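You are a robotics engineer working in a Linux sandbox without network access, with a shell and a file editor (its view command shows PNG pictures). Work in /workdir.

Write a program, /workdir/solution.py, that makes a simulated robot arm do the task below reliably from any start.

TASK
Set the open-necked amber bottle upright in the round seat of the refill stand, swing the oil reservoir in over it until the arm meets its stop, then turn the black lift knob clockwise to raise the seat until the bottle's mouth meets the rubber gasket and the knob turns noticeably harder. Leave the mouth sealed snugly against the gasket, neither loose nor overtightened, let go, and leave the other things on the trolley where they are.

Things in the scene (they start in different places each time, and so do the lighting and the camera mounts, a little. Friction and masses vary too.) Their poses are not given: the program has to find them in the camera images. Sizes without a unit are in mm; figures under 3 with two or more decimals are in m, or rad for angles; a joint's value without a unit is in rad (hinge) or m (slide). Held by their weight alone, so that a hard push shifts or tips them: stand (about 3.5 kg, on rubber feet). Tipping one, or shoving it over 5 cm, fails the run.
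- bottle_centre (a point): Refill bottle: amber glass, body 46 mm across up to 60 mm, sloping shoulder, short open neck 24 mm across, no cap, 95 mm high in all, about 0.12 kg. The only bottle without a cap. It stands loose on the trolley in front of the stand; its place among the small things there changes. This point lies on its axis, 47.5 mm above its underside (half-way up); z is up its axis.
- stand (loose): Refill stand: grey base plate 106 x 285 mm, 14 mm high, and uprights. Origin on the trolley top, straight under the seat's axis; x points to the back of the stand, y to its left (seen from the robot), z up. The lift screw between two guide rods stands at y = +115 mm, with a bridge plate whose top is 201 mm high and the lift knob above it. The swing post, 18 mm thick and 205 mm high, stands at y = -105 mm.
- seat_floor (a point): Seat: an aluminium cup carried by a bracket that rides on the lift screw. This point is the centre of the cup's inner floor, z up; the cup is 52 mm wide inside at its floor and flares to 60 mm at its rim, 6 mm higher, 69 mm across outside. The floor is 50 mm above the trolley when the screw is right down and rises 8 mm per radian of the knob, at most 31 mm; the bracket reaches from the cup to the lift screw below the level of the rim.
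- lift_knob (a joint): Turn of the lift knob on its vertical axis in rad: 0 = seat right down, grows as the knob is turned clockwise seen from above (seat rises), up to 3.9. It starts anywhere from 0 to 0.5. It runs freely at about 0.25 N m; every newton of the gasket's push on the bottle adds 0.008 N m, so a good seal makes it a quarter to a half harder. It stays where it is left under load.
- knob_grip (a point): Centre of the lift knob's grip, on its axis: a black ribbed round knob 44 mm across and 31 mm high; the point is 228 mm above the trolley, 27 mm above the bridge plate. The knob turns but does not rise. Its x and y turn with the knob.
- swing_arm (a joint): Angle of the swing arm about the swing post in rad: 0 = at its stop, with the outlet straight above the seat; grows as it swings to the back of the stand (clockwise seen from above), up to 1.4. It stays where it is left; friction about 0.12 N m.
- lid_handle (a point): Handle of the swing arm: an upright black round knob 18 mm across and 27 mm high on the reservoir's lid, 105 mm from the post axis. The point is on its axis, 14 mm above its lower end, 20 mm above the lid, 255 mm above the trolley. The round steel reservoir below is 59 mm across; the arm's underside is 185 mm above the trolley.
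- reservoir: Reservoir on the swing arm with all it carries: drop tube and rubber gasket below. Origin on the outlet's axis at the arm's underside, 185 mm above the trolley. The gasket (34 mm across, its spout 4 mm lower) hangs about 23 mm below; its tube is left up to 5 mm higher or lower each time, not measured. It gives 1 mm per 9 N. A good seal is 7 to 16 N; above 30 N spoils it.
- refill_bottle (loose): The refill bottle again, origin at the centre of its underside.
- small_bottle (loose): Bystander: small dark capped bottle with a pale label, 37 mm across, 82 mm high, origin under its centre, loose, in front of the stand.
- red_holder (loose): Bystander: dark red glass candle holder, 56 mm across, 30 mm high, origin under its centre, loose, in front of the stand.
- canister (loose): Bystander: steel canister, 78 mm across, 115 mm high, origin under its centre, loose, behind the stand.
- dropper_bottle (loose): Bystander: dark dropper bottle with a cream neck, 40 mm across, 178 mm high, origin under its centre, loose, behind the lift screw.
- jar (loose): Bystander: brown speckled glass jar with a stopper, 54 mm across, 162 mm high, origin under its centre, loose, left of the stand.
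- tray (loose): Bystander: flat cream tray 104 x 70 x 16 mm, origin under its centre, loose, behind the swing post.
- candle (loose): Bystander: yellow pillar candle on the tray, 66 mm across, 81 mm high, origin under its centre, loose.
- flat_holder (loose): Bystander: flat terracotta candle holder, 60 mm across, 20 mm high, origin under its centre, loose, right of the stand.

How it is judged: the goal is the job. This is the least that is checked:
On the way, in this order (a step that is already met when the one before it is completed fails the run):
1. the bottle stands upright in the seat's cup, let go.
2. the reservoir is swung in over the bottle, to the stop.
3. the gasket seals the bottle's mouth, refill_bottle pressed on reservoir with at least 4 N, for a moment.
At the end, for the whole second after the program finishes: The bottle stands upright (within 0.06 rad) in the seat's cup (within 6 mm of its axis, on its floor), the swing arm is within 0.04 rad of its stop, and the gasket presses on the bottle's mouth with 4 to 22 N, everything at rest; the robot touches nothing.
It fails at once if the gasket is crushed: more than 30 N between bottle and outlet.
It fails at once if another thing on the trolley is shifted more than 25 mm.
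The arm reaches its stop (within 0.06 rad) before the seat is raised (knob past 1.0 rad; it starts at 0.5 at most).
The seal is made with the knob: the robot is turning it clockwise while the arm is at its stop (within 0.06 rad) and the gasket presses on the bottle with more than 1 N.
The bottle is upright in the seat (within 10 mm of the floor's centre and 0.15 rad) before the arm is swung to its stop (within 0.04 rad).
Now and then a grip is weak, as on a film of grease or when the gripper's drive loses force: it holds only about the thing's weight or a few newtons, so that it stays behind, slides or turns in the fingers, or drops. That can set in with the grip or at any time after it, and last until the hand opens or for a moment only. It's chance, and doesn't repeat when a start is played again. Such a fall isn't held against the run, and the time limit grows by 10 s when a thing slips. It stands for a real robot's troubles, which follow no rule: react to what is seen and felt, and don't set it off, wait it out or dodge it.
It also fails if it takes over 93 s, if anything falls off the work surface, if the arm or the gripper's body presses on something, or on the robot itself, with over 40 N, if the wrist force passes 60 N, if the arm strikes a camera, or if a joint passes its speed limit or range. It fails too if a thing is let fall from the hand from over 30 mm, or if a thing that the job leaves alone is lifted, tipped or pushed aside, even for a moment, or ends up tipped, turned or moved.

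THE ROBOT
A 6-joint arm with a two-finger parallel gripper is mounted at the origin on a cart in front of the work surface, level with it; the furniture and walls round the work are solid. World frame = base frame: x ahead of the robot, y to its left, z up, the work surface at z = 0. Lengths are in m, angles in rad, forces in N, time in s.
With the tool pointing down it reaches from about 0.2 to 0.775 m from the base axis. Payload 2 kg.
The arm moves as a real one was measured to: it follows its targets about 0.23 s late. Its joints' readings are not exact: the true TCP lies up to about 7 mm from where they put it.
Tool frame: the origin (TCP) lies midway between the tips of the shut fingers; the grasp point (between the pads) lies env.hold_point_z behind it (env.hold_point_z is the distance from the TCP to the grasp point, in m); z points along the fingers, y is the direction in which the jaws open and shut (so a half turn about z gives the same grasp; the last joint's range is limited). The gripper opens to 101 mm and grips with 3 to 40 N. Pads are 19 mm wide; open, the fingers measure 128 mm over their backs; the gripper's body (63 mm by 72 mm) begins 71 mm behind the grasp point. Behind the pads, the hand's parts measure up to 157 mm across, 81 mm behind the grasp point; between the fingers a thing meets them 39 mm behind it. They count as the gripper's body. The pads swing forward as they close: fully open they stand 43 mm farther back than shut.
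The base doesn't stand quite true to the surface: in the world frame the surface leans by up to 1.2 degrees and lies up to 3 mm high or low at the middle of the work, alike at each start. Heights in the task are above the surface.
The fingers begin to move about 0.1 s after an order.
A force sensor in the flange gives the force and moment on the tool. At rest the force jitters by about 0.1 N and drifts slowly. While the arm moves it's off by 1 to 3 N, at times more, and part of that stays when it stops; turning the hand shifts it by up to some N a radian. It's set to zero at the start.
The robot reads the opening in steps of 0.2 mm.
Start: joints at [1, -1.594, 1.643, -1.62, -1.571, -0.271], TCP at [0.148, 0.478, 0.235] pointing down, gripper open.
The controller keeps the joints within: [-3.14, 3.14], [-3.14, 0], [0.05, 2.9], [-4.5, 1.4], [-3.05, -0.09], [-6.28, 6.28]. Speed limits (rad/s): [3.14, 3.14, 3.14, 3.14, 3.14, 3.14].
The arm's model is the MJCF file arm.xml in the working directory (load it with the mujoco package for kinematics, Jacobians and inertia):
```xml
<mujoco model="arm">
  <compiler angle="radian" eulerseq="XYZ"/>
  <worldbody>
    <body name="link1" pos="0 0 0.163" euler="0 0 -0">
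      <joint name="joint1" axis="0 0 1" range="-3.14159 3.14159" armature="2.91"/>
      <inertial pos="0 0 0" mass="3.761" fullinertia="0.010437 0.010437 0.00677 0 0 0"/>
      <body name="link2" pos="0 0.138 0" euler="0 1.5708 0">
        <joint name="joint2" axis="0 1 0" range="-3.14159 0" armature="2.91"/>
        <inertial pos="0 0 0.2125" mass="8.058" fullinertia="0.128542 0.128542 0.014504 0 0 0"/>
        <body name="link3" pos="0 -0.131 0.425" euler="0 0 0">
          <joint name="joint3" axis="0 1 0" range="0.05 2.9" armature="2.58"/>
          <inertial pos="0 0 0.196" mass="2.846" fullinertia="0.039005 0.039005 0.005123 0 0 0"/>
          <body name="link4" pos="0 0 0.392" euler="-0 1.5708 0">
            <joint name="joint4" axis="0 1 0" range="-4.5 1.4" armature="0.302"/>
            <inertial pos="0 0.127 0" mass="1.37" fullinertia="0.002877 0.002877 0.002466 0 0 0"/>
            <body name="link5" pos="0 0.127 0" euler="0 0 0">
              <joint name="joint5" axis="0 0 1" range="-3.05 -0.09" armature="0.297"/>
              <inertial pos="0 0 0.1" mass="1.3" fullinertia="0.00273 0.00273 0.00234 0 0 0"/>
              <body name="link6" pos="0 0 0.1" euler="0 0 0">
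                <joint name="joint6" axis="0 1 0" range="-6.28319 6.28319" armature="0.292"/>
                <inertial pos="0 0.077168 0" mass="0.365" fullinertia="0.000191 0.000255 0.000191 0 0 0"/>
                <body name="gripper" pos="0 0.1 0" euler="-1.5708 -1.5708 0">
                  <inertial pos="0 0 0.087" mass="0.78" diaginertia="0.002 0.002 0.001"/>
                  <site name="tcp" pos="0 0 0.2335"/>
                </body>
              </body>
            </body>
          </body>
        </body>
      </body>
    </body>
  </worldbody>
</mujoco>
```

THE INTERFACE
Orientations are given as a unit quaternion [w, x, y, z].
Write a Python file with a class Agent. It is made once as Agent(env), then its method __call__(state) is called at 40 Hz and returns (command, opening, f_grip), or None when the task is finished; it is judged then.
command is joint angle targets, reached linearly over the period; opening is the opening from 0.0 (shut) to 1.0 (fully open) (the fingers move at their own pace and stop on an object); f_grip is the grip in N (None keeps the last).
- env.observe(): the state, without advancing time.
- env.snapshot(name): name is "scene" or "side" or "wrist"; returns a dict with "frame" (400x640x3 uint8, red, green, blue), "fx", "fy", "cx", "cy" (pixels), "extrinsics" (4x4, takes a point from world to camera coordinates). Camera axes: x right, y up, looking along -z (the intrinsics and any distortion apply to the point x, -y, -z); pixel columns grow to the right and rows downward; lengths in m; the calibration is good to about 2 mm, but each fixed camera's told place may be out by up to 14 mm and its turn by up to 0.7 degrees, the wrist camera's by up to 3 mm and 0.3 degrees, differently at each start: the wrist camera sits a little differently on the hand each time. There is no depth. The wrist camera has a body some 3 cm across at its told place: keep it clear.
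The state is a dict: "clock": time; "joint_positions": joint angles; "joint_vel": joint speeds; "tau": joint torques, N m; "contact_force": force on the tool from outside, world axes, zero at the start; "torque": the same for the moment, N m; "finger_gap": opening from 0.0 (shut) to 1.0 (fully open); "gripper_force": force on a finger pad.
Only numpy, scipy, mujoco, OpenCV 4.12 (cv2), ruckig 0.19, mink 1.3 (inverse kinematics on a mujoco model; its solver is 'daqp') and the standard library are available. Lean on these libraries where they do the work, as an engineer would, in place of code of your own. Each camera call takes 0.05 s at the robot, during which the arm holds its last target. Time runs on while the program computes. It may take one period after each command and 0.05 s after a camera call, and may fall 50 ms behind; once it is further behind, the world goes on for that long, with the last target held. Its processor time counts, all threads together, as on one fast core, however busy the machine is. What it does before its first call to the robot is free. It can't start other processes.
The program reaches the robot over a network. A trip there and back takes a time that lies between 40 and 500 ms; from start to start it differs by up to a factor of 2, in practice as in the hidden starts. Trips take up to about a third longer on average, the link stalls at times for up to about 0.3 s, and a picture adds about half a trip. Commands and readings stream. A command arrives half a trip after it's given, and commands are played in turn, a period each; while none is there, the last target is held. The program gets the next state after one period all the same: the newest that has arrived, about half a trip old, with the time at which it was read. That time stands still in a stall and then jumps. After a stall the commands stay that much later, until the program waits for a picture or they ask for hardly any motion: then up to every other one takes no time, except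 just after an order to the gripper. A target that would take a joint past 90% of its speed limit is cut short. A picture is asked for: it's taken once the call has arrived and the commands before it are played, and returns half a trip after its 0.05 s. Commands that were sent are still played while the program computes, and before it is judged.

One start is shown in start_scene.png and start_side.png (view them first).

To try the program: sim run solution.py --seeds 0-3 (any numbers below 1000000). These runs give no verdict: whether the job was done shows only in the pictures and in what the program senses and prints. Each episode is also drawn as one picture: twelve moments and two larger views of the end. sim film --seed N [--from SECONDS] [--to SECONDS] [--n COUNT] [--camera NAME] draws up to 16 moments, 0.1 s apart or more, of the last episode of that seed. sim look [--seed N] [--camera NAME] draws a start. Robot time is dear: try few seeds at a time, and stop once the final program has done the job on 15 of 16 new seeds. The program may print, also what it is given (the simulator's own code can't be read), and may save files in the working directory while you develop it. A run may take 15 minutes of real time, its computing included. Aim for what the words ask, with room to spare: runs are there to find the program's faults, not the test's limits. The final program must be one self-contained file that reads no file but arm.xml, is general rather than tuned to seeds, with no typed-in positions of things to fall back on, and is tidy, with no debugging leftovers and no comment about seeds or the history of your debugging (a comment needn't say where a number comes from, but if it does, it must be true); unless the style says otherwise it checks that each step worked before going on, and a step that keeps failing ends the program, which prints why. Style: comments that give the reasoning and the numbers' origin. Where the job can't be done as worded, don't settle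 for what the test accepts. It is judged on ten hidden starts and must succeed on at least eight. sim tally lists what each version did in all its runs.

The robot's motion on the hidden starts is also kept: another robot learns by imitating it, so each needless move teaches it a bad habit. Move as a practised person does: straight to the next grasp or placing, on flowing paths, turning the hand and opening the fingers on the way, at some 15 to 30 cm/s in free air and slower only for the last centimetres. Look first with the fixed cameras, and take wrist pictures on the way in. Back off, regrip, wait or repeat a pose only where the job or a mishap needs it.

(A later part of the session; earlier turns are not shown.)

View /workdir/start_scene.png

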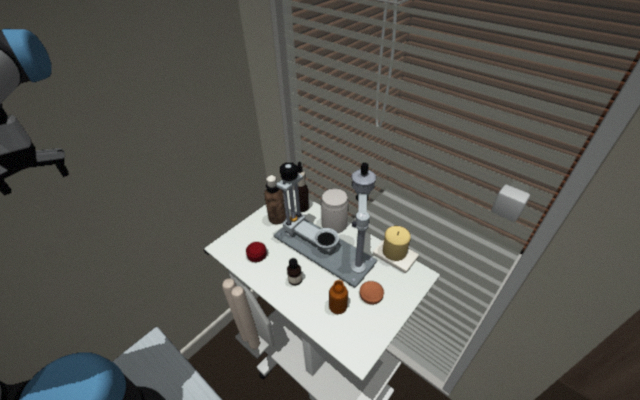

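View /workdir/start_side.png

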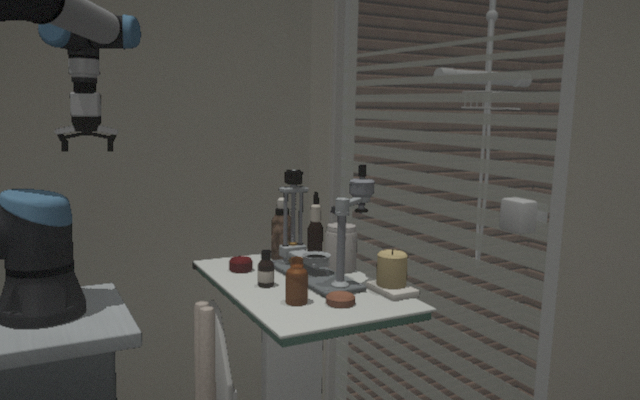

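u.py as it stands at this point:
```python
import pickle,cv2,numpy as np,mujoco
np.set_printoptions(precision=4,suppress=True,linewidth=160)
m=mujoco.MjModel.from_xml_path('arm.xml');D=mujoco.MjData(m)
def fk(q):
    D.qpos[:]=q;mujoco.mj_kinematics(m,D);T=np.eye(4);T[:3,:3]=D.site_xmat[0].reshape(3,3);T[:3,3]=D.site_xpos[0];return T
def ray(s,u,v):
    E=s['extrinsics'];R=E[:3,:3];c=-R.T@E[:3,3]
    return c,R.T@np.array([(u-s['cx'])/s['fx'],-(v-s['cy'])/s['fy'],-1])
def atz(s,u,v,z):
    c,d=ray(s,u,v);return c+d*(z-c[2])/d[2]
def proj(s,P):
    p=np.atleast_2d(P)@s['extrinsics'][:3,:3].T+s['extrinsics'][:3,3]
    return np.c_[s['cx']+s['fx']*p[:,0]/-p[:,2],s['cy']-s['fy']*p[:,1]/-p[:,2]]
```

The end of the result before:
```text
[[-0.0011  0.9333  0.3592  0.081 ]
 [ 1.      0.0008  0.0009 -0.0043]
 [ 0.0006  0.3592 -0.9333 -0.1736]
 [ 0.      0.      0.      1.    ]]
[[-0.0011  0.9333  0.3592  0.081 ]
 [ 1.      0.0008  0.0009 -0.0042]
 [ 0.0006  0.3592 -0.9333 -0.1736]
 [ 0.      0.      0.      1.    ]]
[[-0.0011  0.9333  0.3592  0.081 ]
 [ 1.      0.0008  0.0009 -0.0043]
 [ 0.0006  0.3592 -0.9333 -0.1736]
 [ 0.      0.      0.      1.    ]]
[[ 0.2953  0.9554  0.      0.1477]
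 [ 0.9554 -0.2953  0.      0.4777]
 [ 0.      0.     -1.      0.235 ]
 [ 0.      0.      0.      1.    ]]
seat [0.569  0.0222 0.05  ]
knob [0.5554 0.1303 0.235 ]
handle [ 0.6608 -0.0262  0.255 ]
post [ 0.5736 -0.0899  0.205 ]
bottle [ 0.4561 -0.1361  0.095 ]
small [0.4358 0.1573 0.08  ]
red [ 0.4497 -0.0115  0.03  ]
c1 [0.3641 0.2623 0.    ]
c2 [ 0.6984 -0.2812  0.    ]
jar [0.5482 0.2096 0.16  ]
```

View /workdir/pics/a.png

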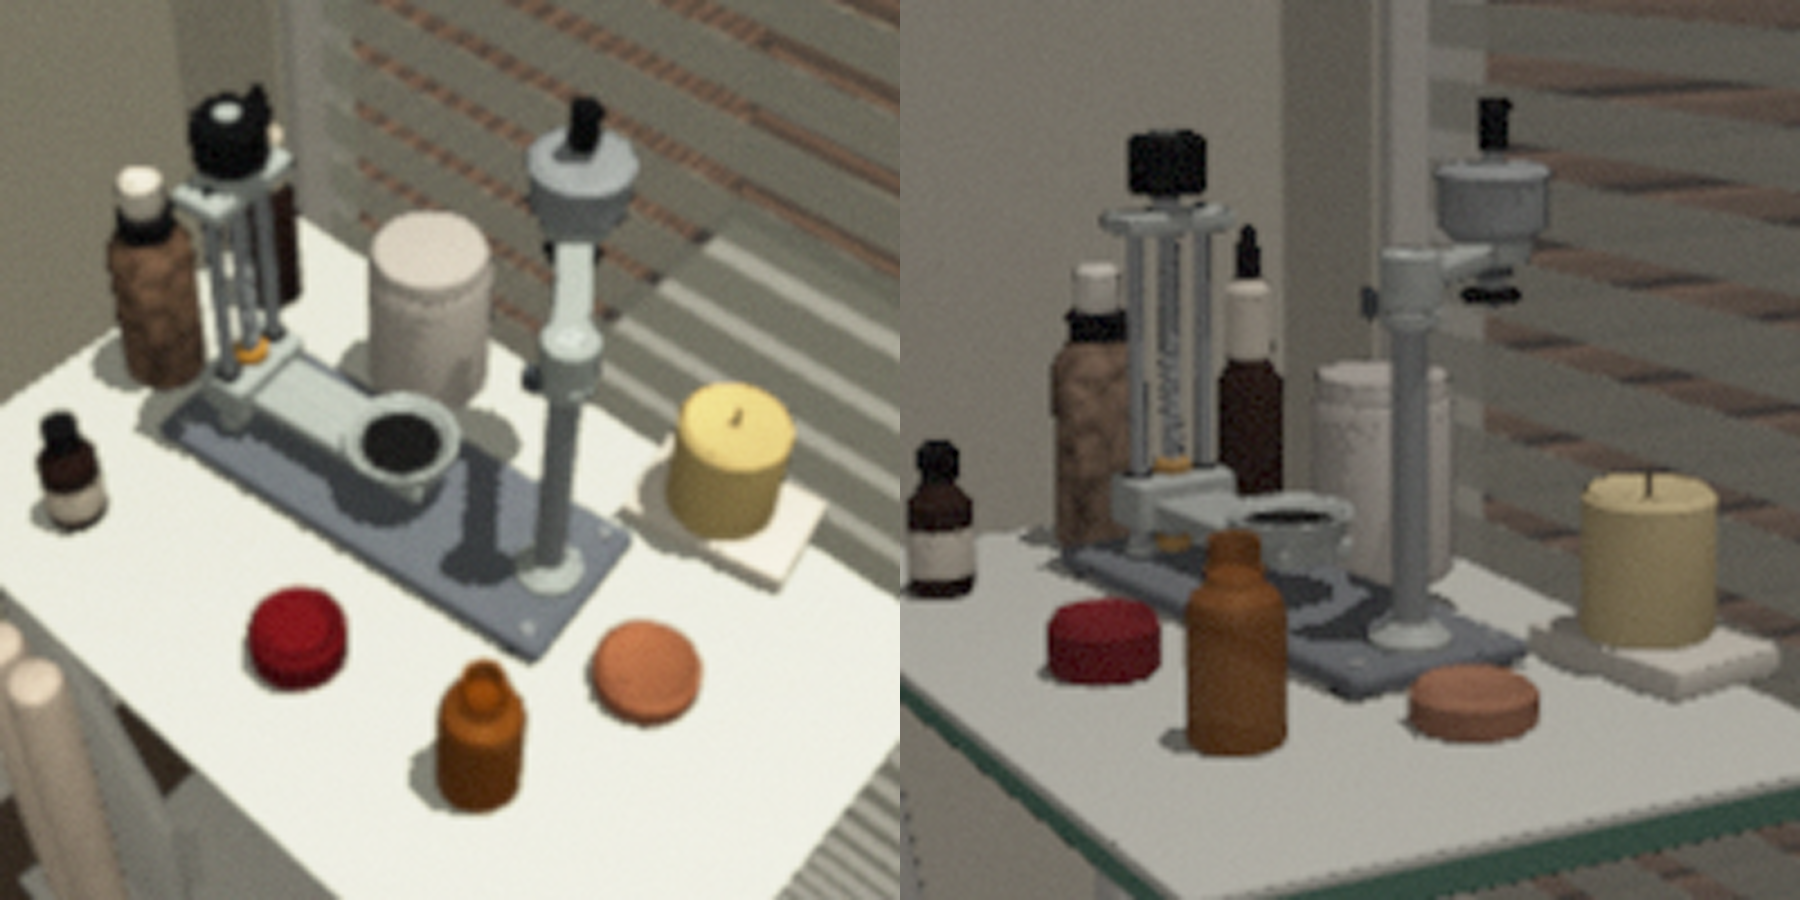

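```bash
cd /workdir; cat > ex1.py <<'E'
import pickle, numpy as np, mujoco, mink
def R_of(yaw):
    c,s=np.cos(yaw),np.sin(yaw); return np.array([[c,s,0],[s,-c,0],[0,0,-1.]])
class Agent:
    def __init__(s, env):
        s.env=env; s.m=mujoco.MjModel.from_xml_path('arm.xml'); s.cfg=mink.Configuration(s.m)
        s.task=mink.FrameTask('tcp','site',1.,1.)
        s.st=env.observe(); s.q=s.st['joint_positions'].copy(); s.cfg.update(s.q)
        T=s.cfg.get_transform_frame_to_world('tcp','site'); s.p=T.translation().copy(); R=T.rotation().as_matrix(); s.yaw=np.arctan2(R[1,0],R[0,0])
        s.op=1.; s.log=[]; s.pics=[]; s.g=s.run()
    def ik(s):
        s.task.set_target(mink.SE3.from_rotation_and_translation(mink.SO3.from_matrix(R_of(s.yaw)),s.p))
        for _ in range(2): s.cfg.integrate_inplace(mink.solve_ik(s.cfg,[s.task],1.,'daqp',damping=1e-8,limits=[]),1.)
        s.q=s.cfg.q.copy()
    def go(s,p,yaw,T,w=.5):
        p0,y0=s.p.copy(),s.yaw;n=int(T*40)
        for i in range(1,n+1):
            t=i/n;t=t**3*(10-15*t+6*t*t); s.p=p0+(np.array(p)-p0)*t; s.yaw=y0+(np.radians(yaw)-y0)*t; s.ik(); yield
        for i in range(int(w*40)): yield
    def pic(s,tag,cams=('wrist',)):
        for c in cams:
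            d=s.env.snapshot(c); d['tag']=tag; d['cam']=c; d['state']=s.env.observe(); s.pics.append(d)
    def run(s):
        s.pic('start',('scene','side','wrist'))
        yield from s.go([.42,.1,.30],135,2.2); s.pic('high135')
        yield from s.go([.456,-.136,.2],135,1.5,0); s.pic('moving')
        yield from s.go([.456,-.136,.2],135,.1,.5); s.pic('b135')
        s.op=.55
        yield from s.go([.456,-.136,.14],135,1.); s.pic('b135low',('wrist','side'))
        yield from s.go([.456,-.136,.3],135,1.,0)
        yield from s.go([.57,.02,.3],135,1.); s.pic('cup135')
        yield from s.go([.66,-.026,.3],135,1.); s.pic('handle135',('wrist','side'))
        s.op=.24
        yield from s.go([.555,.13,.29],180,1.2); s.pic('knob180')
        s.op=0
        yield from s.go([.555,.13,.29],90,1.5); s.pic('knob90')
        s.op=.75
        yield from s.go([.555,.13,.29],0,1.5); s.pic('knob0')
        yield from s.go([.5,0,.3],-45,1.2); s.pic('high-45')
        pickle.dump((s.pics,s.log),open('data/ex1.pkl','wb'))
    def __call__(s,st):
        s.st=st; s.log.append((dict(st),s.q.copy(),s.op))
        try: next(s.g)
        except StopIteration: return None
        return s.q,s.op,20
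E
sim run ex1.py --seeds 0; python - <<'E'
from u import *
P,L=pickle.load(open('data/ex1.pkl','rb'))
W=[p for p in P if p['cam']=='wrist'][1:]
ims=[]
for p in W:
    im=p['frame'][:,:,::-1].copy();cv2.putText(im,p['tag'],(5,20),0,.6,(0,0,255));ims.append(im)
while len(ims)%3: ims.append(ims[0]*0)
cv2.imwrite('pics/a.png',np.vstack([np.hstack(ims[i:i+3]) for i in range(0,len(ims),3)]))
for st,q,op in L[::10]:
    print(f"{st['clock']:.2f}",(fk(st['joint_positions'])[:3,3]-fk(q)[:3,3])*1e3,st['contact_force'],st['torque'],round(st['finger_gap'],3),round(st['tau'][5],3))
E
```

View /workdir/pics/a.png

```text
seed 0: ran (20.9 s)
  peaks (forces smoothed over 0.04 s; joint_speed as a share of its limit): {'wrist_N': 0.97, 'joint_speed': 0.59}
seed 0 drawn, picture: /workdir/pics/film_23_0.png
1 run
0.00 [0. 0. 0.] [0. 0. 0.] [-0.     -0.0004  0.0003] 1.0 0.006
0.60 [-3.2648  4.536  -0.7866] [-0.112  -0.1189 -0.1748] [0.0115 0.0101 0.0008] 1.0 -0.058
0.86 [-17.9479  24.9163  -4.3066] [ 0.0796 -0.8286 -0.1328] [0.007  0.009  0.0012] 1.0 -0.076
1.11 [-41.4598  57.9351  -9.9234] [-1.1027  1.5467 -1.0768] [ 0.0939  0.0836 -0.0122] 1.0 -0.507
1.36 [-59.9372  85.2314 -14.3396] [-2.5228  3.2422 -1.4694] [ 0.0931  0.1128 -0.0059] 1.0 -0.444
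1.60 [-68.9941  99.8925 -16.6999] [-3.2982  2.0891 -0.2116] [ 0.0539  0.1223 -0.004 ] 1.0 -0.205
1.86 [-61.5411  90.6369 -15.1987] [-3.7952 -1.4146 -0.547 ] [-0.0148  0.1556 -0.0028] 1.0 0.171
2.10 [-46.4578  68.8687 -11.5278] [-6.6172 -1.3912  0.6978] [-0.1073  0.1821 -0.002 ] 1.0 0.477
2.34 [-24.8701  36.9227  -6.1494] [-6.2505 -1.3373 -0.6476] [-0.1418  0.175  -0.0058] 1.0 0.533
2.61 [-5.8178  8.7092 -1.4897] [-7.2146 -2.937  -0.4793] [-0.151   0.2102 -0.016 ] 1.0 0.387
2.85 [-0.8189  1.2369 -0.2272] [-7.9017 -3.0575 -0.1013] [-0.1135  0.2589 -0.0048] 1.0 0.087
3.23 [-0.042   0.1287  0.0294] [-7.1689 -2.4654 -0.7839] [-0.0911  0.2391 -0.0108] 1.0 0.006
3.48 [-1.9818 13.0308  5.5292] [-7.8939 -1.5678  0.0869] [-0.0486  0.2719 -0.0196] 1.0 -0.102
3.73 [-6.9716 47.0394 19.9896] [-7.7169 -1.4509 -0.2313] [ 0.0174  0.2696 -0.0215] 1.0 -0.246
3.99 [-9.9446 71.9138 30.5051] [-8.3103 -0.7835  1.2077] [-0.0333  0.3046 -0.0248] 1.0 -0.124
4.23 [-9.287  72.3864 30.636 ] [-7.8807 -3.9466  0.4352] [-0.129   0.2682 -0.0122] 1.0 0.093
4.49 [-5.0153 41.4298 17.5166] [-7.1707 -2.3639 -0.7009] [-0.1932  0.2388 -0.0085] 1.0 0.219
4.86 [-0.5009  4.1087  1.7125] [-7.5749 -3.2359 -0.6274] [-0.1601  0.2663 -0.0143] 1.0 0.104
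5.12 [-0.0545  0.4427  0.1762] [-8.104  -2.5062 -0.1395] [-0.1113  0.2821 -0.0118] 1.0 0.012
5.36 [-0.0109  0.0507  0.0204] [-8.0777 -2.4839  0.3014] [-0.1097  0.2839 -0.0124] 1.0 0.009
5.75 [0.0093 0.0015 3.437 ] [-7.7806 -2.6484 -0.0183] [-0.1048  0.2666 -0.0091] 0.969 0.008
5.99 [ 0.0591 -0.0404 20.0555] [-7.2102 -1.627   0.5461] [-0.0878  0.2739 -0.0211] 0.712 0.018
6.24 [ 0.1806 -0.1048 27.1871] [-8.5469 -2.5449 -0.0572] [-0.1072  0.2685 -0.0105] 0.55 -0.011
6.50 [ 0.086  -0.0643 12.6646] [-8.6478 -2.9293 -0.3269] [-0.1238  0.2825 -0.0141] 0.55 0.009
6.74 [-0.01   -0.0039  2.1384] [-7.9383 -2.2131 -0.1001] [-0.096   0.2745 -0.0185] 0.55 0.017
6.99 [-0.0033  0.0001  0.2492] [-7.8771 -2.1171  0.1083] [-0.0997  0.2885 -0.0184] 0.55 0.008
7.49 [-0.0239  0.0182 -9.1797] [-7.9415 -2.0299  0.0171] [-0.0875  0.2749 -0.0149] 0.55 -0.0
7.74 [ -0.0719   0.038  -52.626 ] [-7.8843 -1.8505 -1.0601] [-0.0902  0.2605 -0.0117] 0.55 0.012
7.99 [  0.8663  -0.5525 -70.5057] [-9.1349 -3.4677 -1.1472] [-0.1096  0.2598 -0.0098] 0.55 0.02
8.23 [  1.1813  -0.7585 -35.5427] [-7.8775 -2.9919  1.17  ] [-0.1315  0.2645 -0.0038] 0.55 0.004
8.47 [-6.136  -9.2048 -6.0884] [-7.6643 -2.9996  0.2297] [-0.1207  0.2586 -0.0087] 0.55 0.072
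8.74 [-37.1735 -51.3664  -0.5629] [-7.7416 -3.399   0.0778] [-0.225   0.3675 -0.0137] 0.55 0.346
8.98 [-50.8615 -71.9852   0.3307] [-8.7562 -3.4668  1.0396] [-0.1514  0.3118 -0.0214] 0.55 0.07
9.24 [-23.3449 -34.5308   0.4426] [-7.1243 -1.7805 -0.5075] [ 0.0031  0.182  -0.0117] 0.55 -0.315
9.45 [-5.1511 -7.8336  0.045 ] [-7.4036 -2.2372  0.3198] [-0.0277  0.214  -0.0056] 0.55 -0.225
9.74 [-0.423  -0.6362 -0.0141] [-8.1245 -3.3072 -0.1509] [-0.1195  0.2592 -0.0103] 0.55 -0.018
10.13 [-5.1694  2.6071  0.0129] [-7.6131 -3.4589  0.1884] [-0.1292  0.2718 -0.0077] 0.55 -0.01
10.38 [-29.4842  15.1422   0.1678] [-8.7383 -2.0962 -0.6505] [-0.0543  0.3497 -0.0184] 0.55 -0.039
10.62 [-40.6275  20.9982   0.5179] [-7.3334 -3.1067  0.2377] [-0.094   0.3015 -0.0104] 0.55 0.013
10.88 [-18.8861   9.822    0.3381] [-7.3521 -2.7704  0.4762] [-0.1238  0.2016 -0.0162] 0.55 0.051
11.13 [-2.9844  1.5123 -0.0136] [-8.1447 -3.1682 -0.2023] [-0.1275  0.2464 -0.0168] 0.55 0.018
11.38 [-0.3172  0.1655 -0.0143] [-8.8056 -2.5564 -0.5157] [-0.1042  0.2806 -0.0195] 0.55 -0.011
11.87 [ 3.6997 -5.4638  0.3501] [-8.5017 -2.5801 -0.7027] [-0.0978  0.2576 -0.0208] 0.5 -0.044
12.12 [ 24.1576 -35.8902   2.1626] [-6.7842 -3.8235 -0.0135] [-0.1966  0.1933 -0.0078] 0.24 -0.354
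12.38 [ 40.2552 -58.8075   3.9191] [-8.5272 -4.4169 -0.9873] [-0.228   0.2493 -0.0228] 0.24 -0.229
12.62 [ 34.8226 -49.8261   3.6613] [-10.2298  -5.299    0.9474] [-0.1909  0.3489 -0.0403] 0.24 0.168
12.87 [ 12.0938 -16.8541   1.4141] [-10.1444  -7.4257  -0.2921] [-0.1897  0.3781 -0.0529] 0.24 0.367
13.12 [ 1.722  -2.3039  0.2852] [-9.6756 -7.702   0.0414] [-0.2542  0.3393 -0.059 ] 0.24 0.139
13.38 [ 0.181 -0.247  0.029] [-9.5841 -8.6558 -0.2326] [-0.3122  0.3387 -0.0657] 0.24 0.008
13.74 [ 0.0047 -0.0103 -0.0005] [-9.5545 -8.6032 -0.1486] [-0.3055  0.3231 -0.066 ] 0.128 0.17
13.99 [0.0058 0.0043 0.0074] [-9.7296 -7.4843  0.9207] [-0.2677  0.3196 -0.0559] -0.0 0.67
14.24 [ 0.0055  0.0003 -0.0118] [-9.0963 -6.3569 -0.2622] [-0.2285  0.3069 -0.0301] -0.0 0.577
14.50 [-0.0013  0.0002  0.0003] [-7.5546 -1.8419  0.8367] [-0.1024  0.2722 -0.0185] -0.0 -0.011
14.75 [-0.005  -0.0001 -0.0009] [-5.224  -1.2611 -0.3147] [-0.0419  0.1604  0.0081] -0.0 -0.583
14.99 [-0.0009 -0.003   0.0069] [-3.7112 -0.0753  0.1353] [-0.0178  0.1199  0.005 ] -0.0 -0.735
15.24 [-0.0045 -0.0071  0.0011] [-2.124   0.1109 -0.0738] [-0.0151  0.0834  0.0124] -0.0 -0.203
15.50 [-0.001  -0.0005  0.0003] [-2.4867 -0.5246 -0.4103] [-0.0314  0.0908  0.0114] -0.0 -0.011
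15.88 [-0.005  -0.0004 -0.0009] [-2.4655 -0.1632 -0.1173] [-0.0165  0.085   0.0114] 0.123 0.168
16.12 [-0.001  -0.0005  0.0003] [-1.8944  0.2155 -0.3661] [-0.0019  0.0772  0.0041] 0.438 0.668
16.37 [ 0.0025 -0.0008  0.0062] [-0.1401 -1.2095 -0.0658] [-0.0174  0.0074  0.0111] 0.74 0.567
16.62 [-0.0068  0.0057 -0.0009] [ 2.365  -0.8683 -0.8572] [-0.049  -0.0753 -0.0169] 0.75 0.306
16.88 [-0.0014  0.0028  0.0003] [ 5.7504 -3.964   0.2997] [-0.1468 -0.182  -0.0421] 0.75 -0.301
17.12 [ 0.0018  0.0053 -0.0005] [ 5.4154 -5.4282  1.0101] [-0.213  -0.1945 -0.0653] 0.75 -0.738
17.37 [ 0.0078 -0.004   0.0027] [ 6.1843 -7.0368 -0.5527] [-0.2533 -0.2103 -0.0735] 0.75 -0.336
17.62 [-0.0018  0.0027  0.0003] [ 5.5453 -7.3898 -1.3945] [-0.2795 -0.1856 -0.0733] 0.75 -0.05
18.00 [ 3.4688  8.1556 -0.6355] [ 5.6377 -6.5097 -0.5675] [-0.2328 -0.1967 -0.0656] 0.75 0.109
18.26 [14.7566 34.7846 -2.7338] [ 6.0426 -6.5723 -0.407 ] [-0.1678 -0.2383 -0.0707] 0.75 0.37
18.51 [21.5316 49.7968 -3.7599] [ 5.5215 -8.6542 -0.6097] [-0.3833 -0.1891 -0.0923] 0.75 -0.395
18.76 [19.6881 45.3685 -3.3899] [ 5.9918 -9.551   0.9133] [-0.3265 -0.2086 -0.0996] 0.75 -0.015
19.01 [ 6.9606 15.4482 -1.0927] [  4.1033 -12.2778  -0.9191] [-0.4631 -0.1206 -0.1112] 0.75 -0.33
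19.26 [ 1.0704  2.2262 -0.1246] [  4.0503 -11.7815  -0.493 ] [-0.4445 -0.1484 -0.1174] 0.75 -0.123
```

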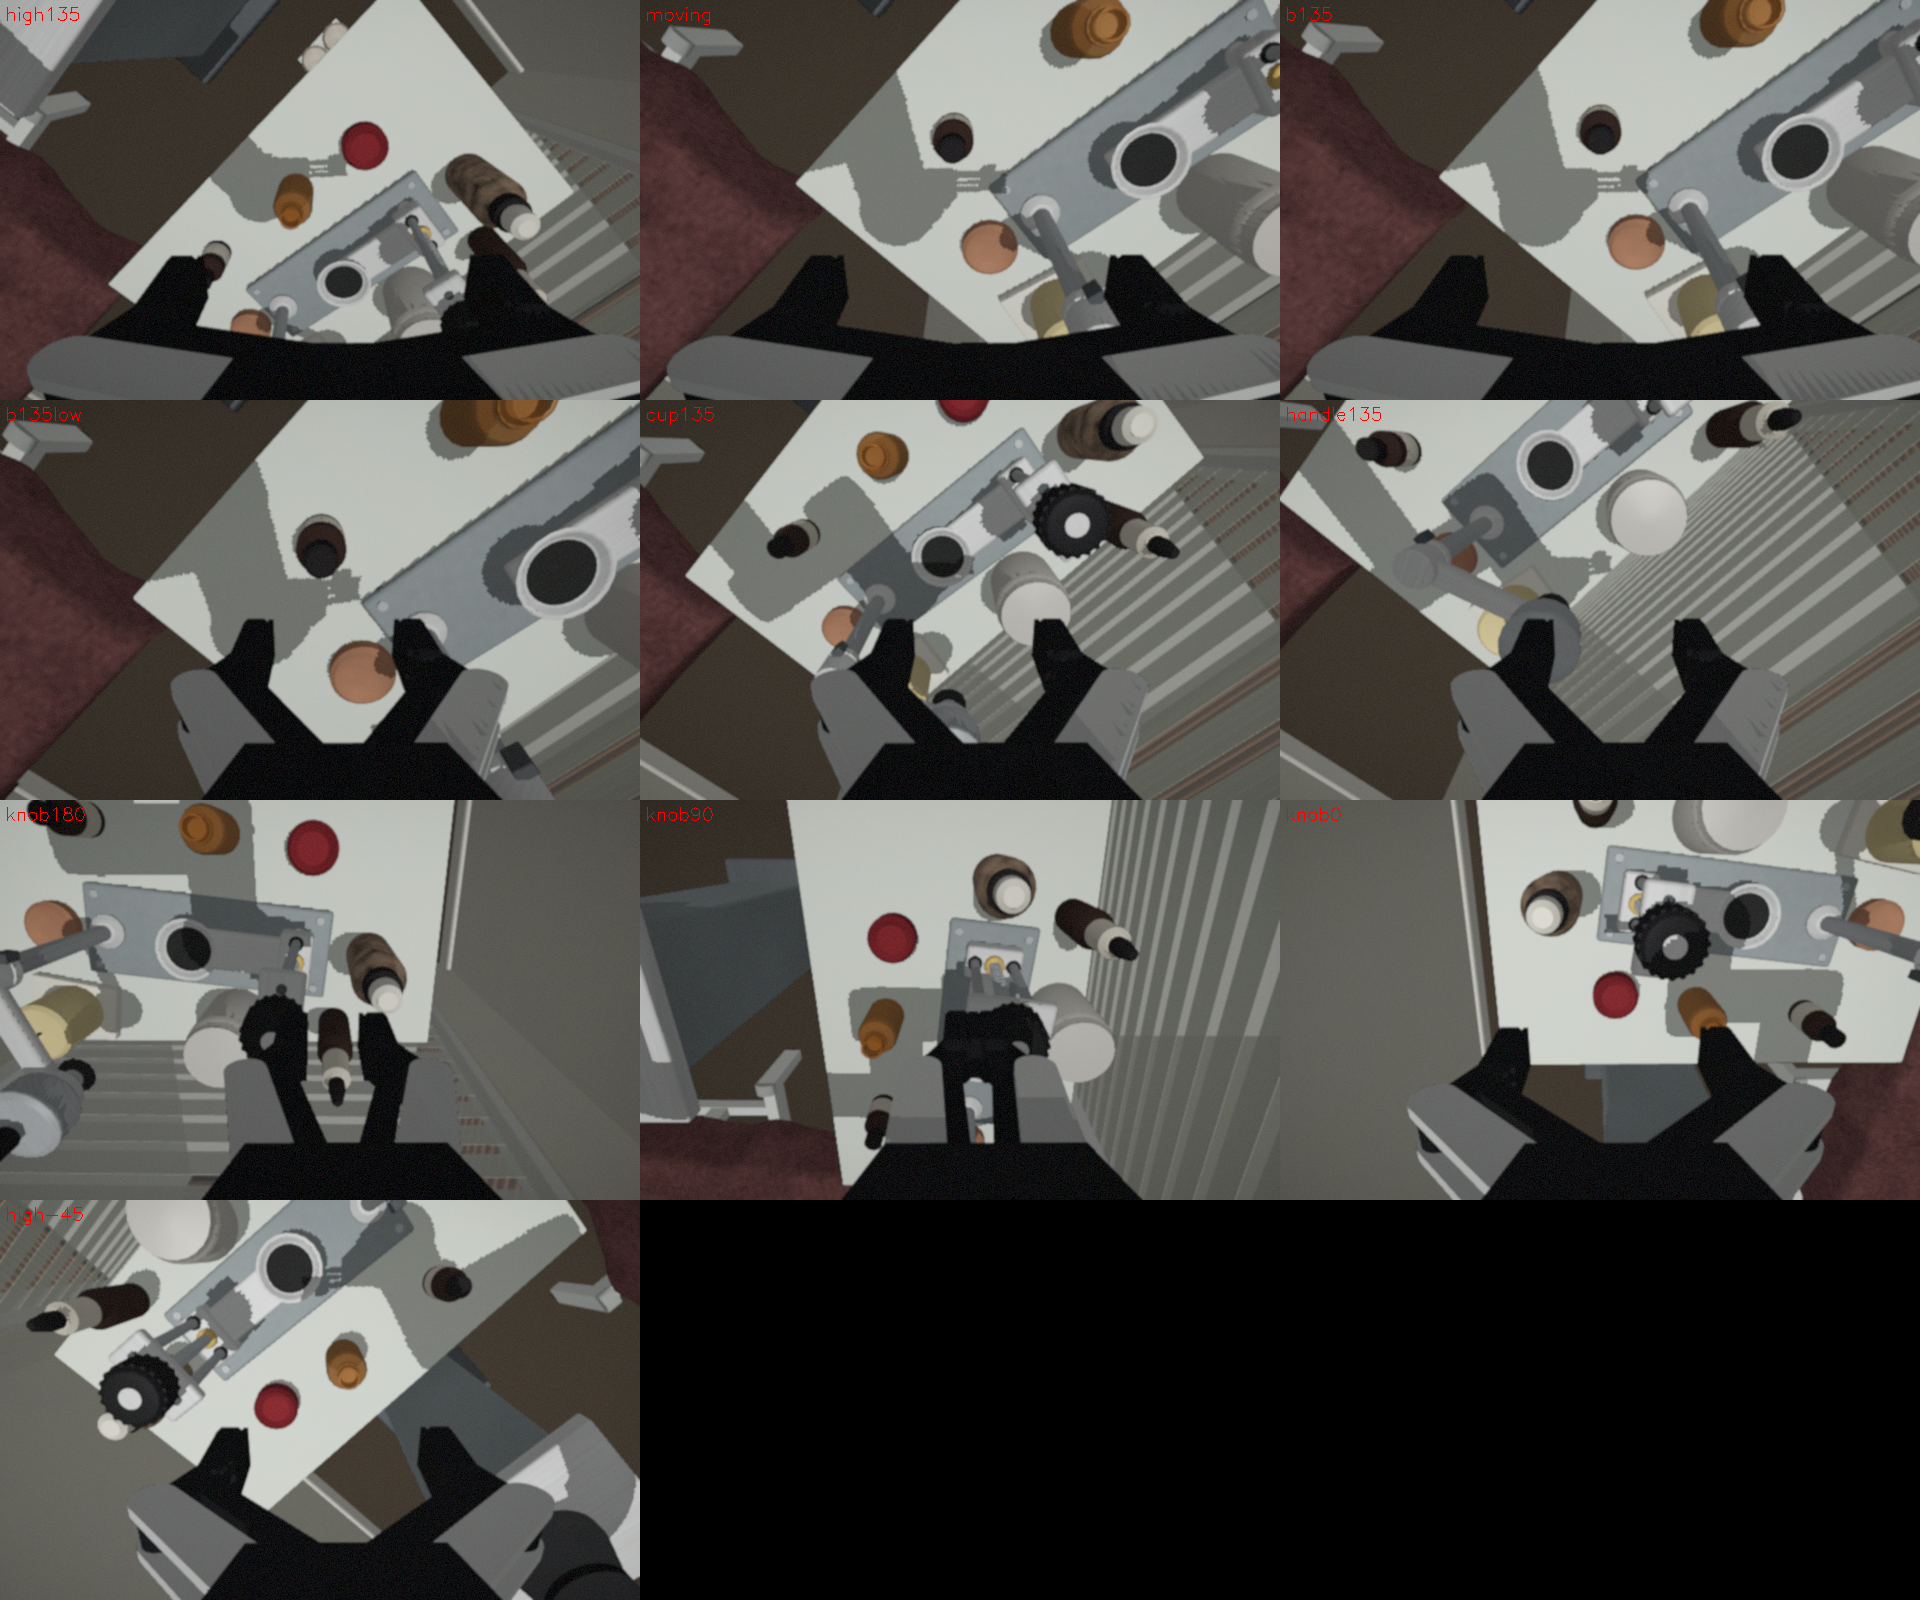

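```bash
cd /workdir; mv data/s0.pkl t; mv data/s1.pkl data/s0.pkl; mv t data/s1.pkl; python - <<'E'
from u import *
P,L=pickle.load(open('data/ex1.pkl','rb'))
q=np.array([l[0]['joint_positions'] for l in L]);F=np.array([np.r_[l[0]['contact_force'],l[0]['torque']] for l in L])
T=np.array([fk(x) for x in q]);yaw=np.unwrap(np.arctan2(T[:,1,0],T[:,0,0]))
Ft=np.c_[np.einsum('nji,nj->ni',T[:,:3,:3],F[:,:3]),np.einsum('nji,nj->ni',T[:,:3,:3],F[:,3:])]
for nm,FF in(('world',F),('tool',Ft)):
  for an,a in (('q6',q[:,5]),('yaw',yaw)):
    A=np.c_[np.cos(a),np.sin(a),a*0+1];c=np.linalg.lstsq(A,FF,rcond=None)[0];print(nm,an,(FF-A@c).std(0));print(c)
for i in range(0,len(L),30): print(f"{q[i,5]:.2f} {yaw[i]:.2f}",Ft[i])
for p in P:
    if p['cam']=='wrist': print(p['tag'],(np.linalg.inv(fk(p['state']['joint_positions']))@np.linalg.inv(p['extrinsics']))[:3,3])
W={p['tag']:p for p in P if p['cam']=='wrist'};S={p['tag']:p for p in P if p['cam']=='side'}
def crop(p,x,y,w,h,k,g=.6): return cv2.resize((255*(p['frame'][y:y+h,x:x+w,::-1]/255.)**g).astype(np.uint8),None,fx=k,fy=k,interpolation=cv2.INTER_CUBIC)
cv2.imwrite('pics/a.png',np.vstack([np.hstack([crop(W['moving'],380,0,150,100,4),crop(W['cup135'],360,70,150,100,4),crop(W['knob180'],240,190,150,100,4)]),np.hstack([crop(W['b135low'],220,200,200,100,4.5),crop(W['b135'],440,100,200,100,4.5)]),np.hstack([crop(S['b135low'],220,130,180,180,5),crop(S['handle135'],260,80,180,180,5)])]))
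# finger tips over the starts
cv2.imwrite('pics/b.png',np.vstack([np.hstack([np.hstack([crop(w,150,235,80,100,3),crop(w,440,235,80,100,3)]) for w in [pickle.load(open(f'data/s{i}.pkl','rb'))['wrist'] for i in range(j,j+4)]]) for j in (0,4,8)]))
E
```

View /workdir/pics/a.png

View /workdir/pics/b.png

```text
world q6 [1.5381 1.8222 0.5631 0.0754 0.0609 0.0159]
[[ 6.063  -0.0116 -0.1325  0.0054 -0.2049 -0.0112]
 [ 1.6004 -6.664  -0.0201 -0.2385 -0.0441 -0.0654]
 [-2.0078 -5.8986 -0.2688 -0.2175  0.0715 -0.0537]]
world yaw [0.5814 0.7075 0.5646 0.046  0.0315 0.0053]
[[ 7.7185  0.8761 -0.1529  0.0346 -0.2617 -0.0052]
 [-0.7525  7.5514 -0.012   0.2697  0.0246  0.0701]
 [-1.8367 -7.3528 -0.2568 -0.2702  0.0621 -0.0663]]
tool q6 [1.6482 1.5986 0.5635 0.0695 0.0635 0.0159]
[[-0.6219  5.9464  0.1325 -0.2117 -0.0096  0.0112]
 [ 6.6189  2.439   0.0203 -0.087   0.2456  0.0654]
 [ 6.3321 -1.2522  0.2689  0.0421  0.2201  0.0537]]
tool yaw [0.6346 0.6631 0.565  0.0409 0.037  0.0053]
[[-1.8104  7.4289  0.1529 -0.2607 -0.0514  0.0052]
 [-7.4087 -1.7402  0.012   0.08   -0.2669 -0.0701]
 [ 7.6416 -0.8934  0.2568  0.0203  0.2644  0.0663]]
-0.27 1.27 [ 0.      0.      0.     -0.0004  0.0001 -0.0003]
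-0.41 1.35 [ 1.2615 -1.4202  1.0769  0.1025  0.0729  0.0122]
-1.53 1.90 [-0.1294 -4.0483  0.5462  0.1522  0.0356  0.0028]
-2.39 2.33 [ 2.8432 -7.252   0.4801  0.2563  0.0354  0.016 ]
-2.44 2.36 [ 4.4737 -6.6901 -0.0874  0.2267  0.1579  0.0196]
-2.72 2.36 [ 2.7824 -8.3629 -0.436   0.2809  0.0985  0.0122]
-2.93 2.36 [ 3.9579 -7.5027  0.1398  0.2781  0.1208  0.0118]
-2.93 2.36 [ 3.9479 -6.2487 -0.5473  0.2557  0.1316  0.021 ]
-2.93 2.36 [ 4.0482 -7.1781  0.1014  0.262   0.1262  0.0186]
-2.93 2.36 [ 4.2656 -6.8834  1.0652  0.2479  0.1204  0.0119]
-2.93 2.36 [ 3.2985 -7.5404 -0.2332  0.2682  0.0975  0.0085]
-2.63 2.36 [ 3.7809 -6.2954  0.5075  0.1265  0.1309  0.0117]
-2.56 2.36 [ 2.9376 -7.829  -0.1884  0.2835  0.1008  0.0077]
-2.59 2.36 [ 3.239  -7.1581 -0.4755  0.2301  0.055   0.0162]
-2.60 2.36 [ 4.1893 -7.8348  0.7026  0.2513  0.1131  0.0208]
-2.94 2.84 [ 8.1632 -8.1296 -0.9475  0.2869  0.2753  0.0403]
-3.15 3.14 [ 9.5723 -8.6688  0.2325  0.3127  0.3383  0.0657]
-2.83 2.82 [ 6.6452 -8.8879  0.2623  0.3132  0.2198  0.0302]
-1.68 1.68 [ 0.3156 -3.6986 -0.1354  0.1211 -0.0051 -0.005 ]
-1.58 1.57 [-0.1679 -2.4652  0.1173  0.0849 -0.0167 -0.0114]
-0.86 0.85 [ 0.9044  2.3514  0.8572 -0.089   0.0127  0.0169]
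-0.03 0.02 [ 6.0109  7.1854  0.5528 -0.2584  0.2041  0.0735]
0.04 -0.06 [ 6.4413  6.1822  0.4056 -0.1526  0.2483  0.0707]
0.45 -0.69 [10.9777  6.8606  0.9206 -0.2805  0.3877  0.1112]
start [ 0.081  -0.0043 -0.1736]
high135 [ 0.081  -0.0042 -0.1736]
moving [ 0.0843 -0.0016 -0.1754]
b135 [ 0.081  -0.0042 -0.1736]
b135low [ 0.081  -0.0043 -0.1736]
cup135 [ 0.0809 -0.0044 -0.1736]
handle135 [ 0.081  -0.0043 -0.1736]
knob180 [ 0.0809 -0.0043 -0.1736]
knob90 [ 0.0809 -0.0043 -0.1736]
knob0 [ 0.0809 -0.0043 -0.1736]
high-45 [ 0.0809 -0.0044 -0.1736]
```

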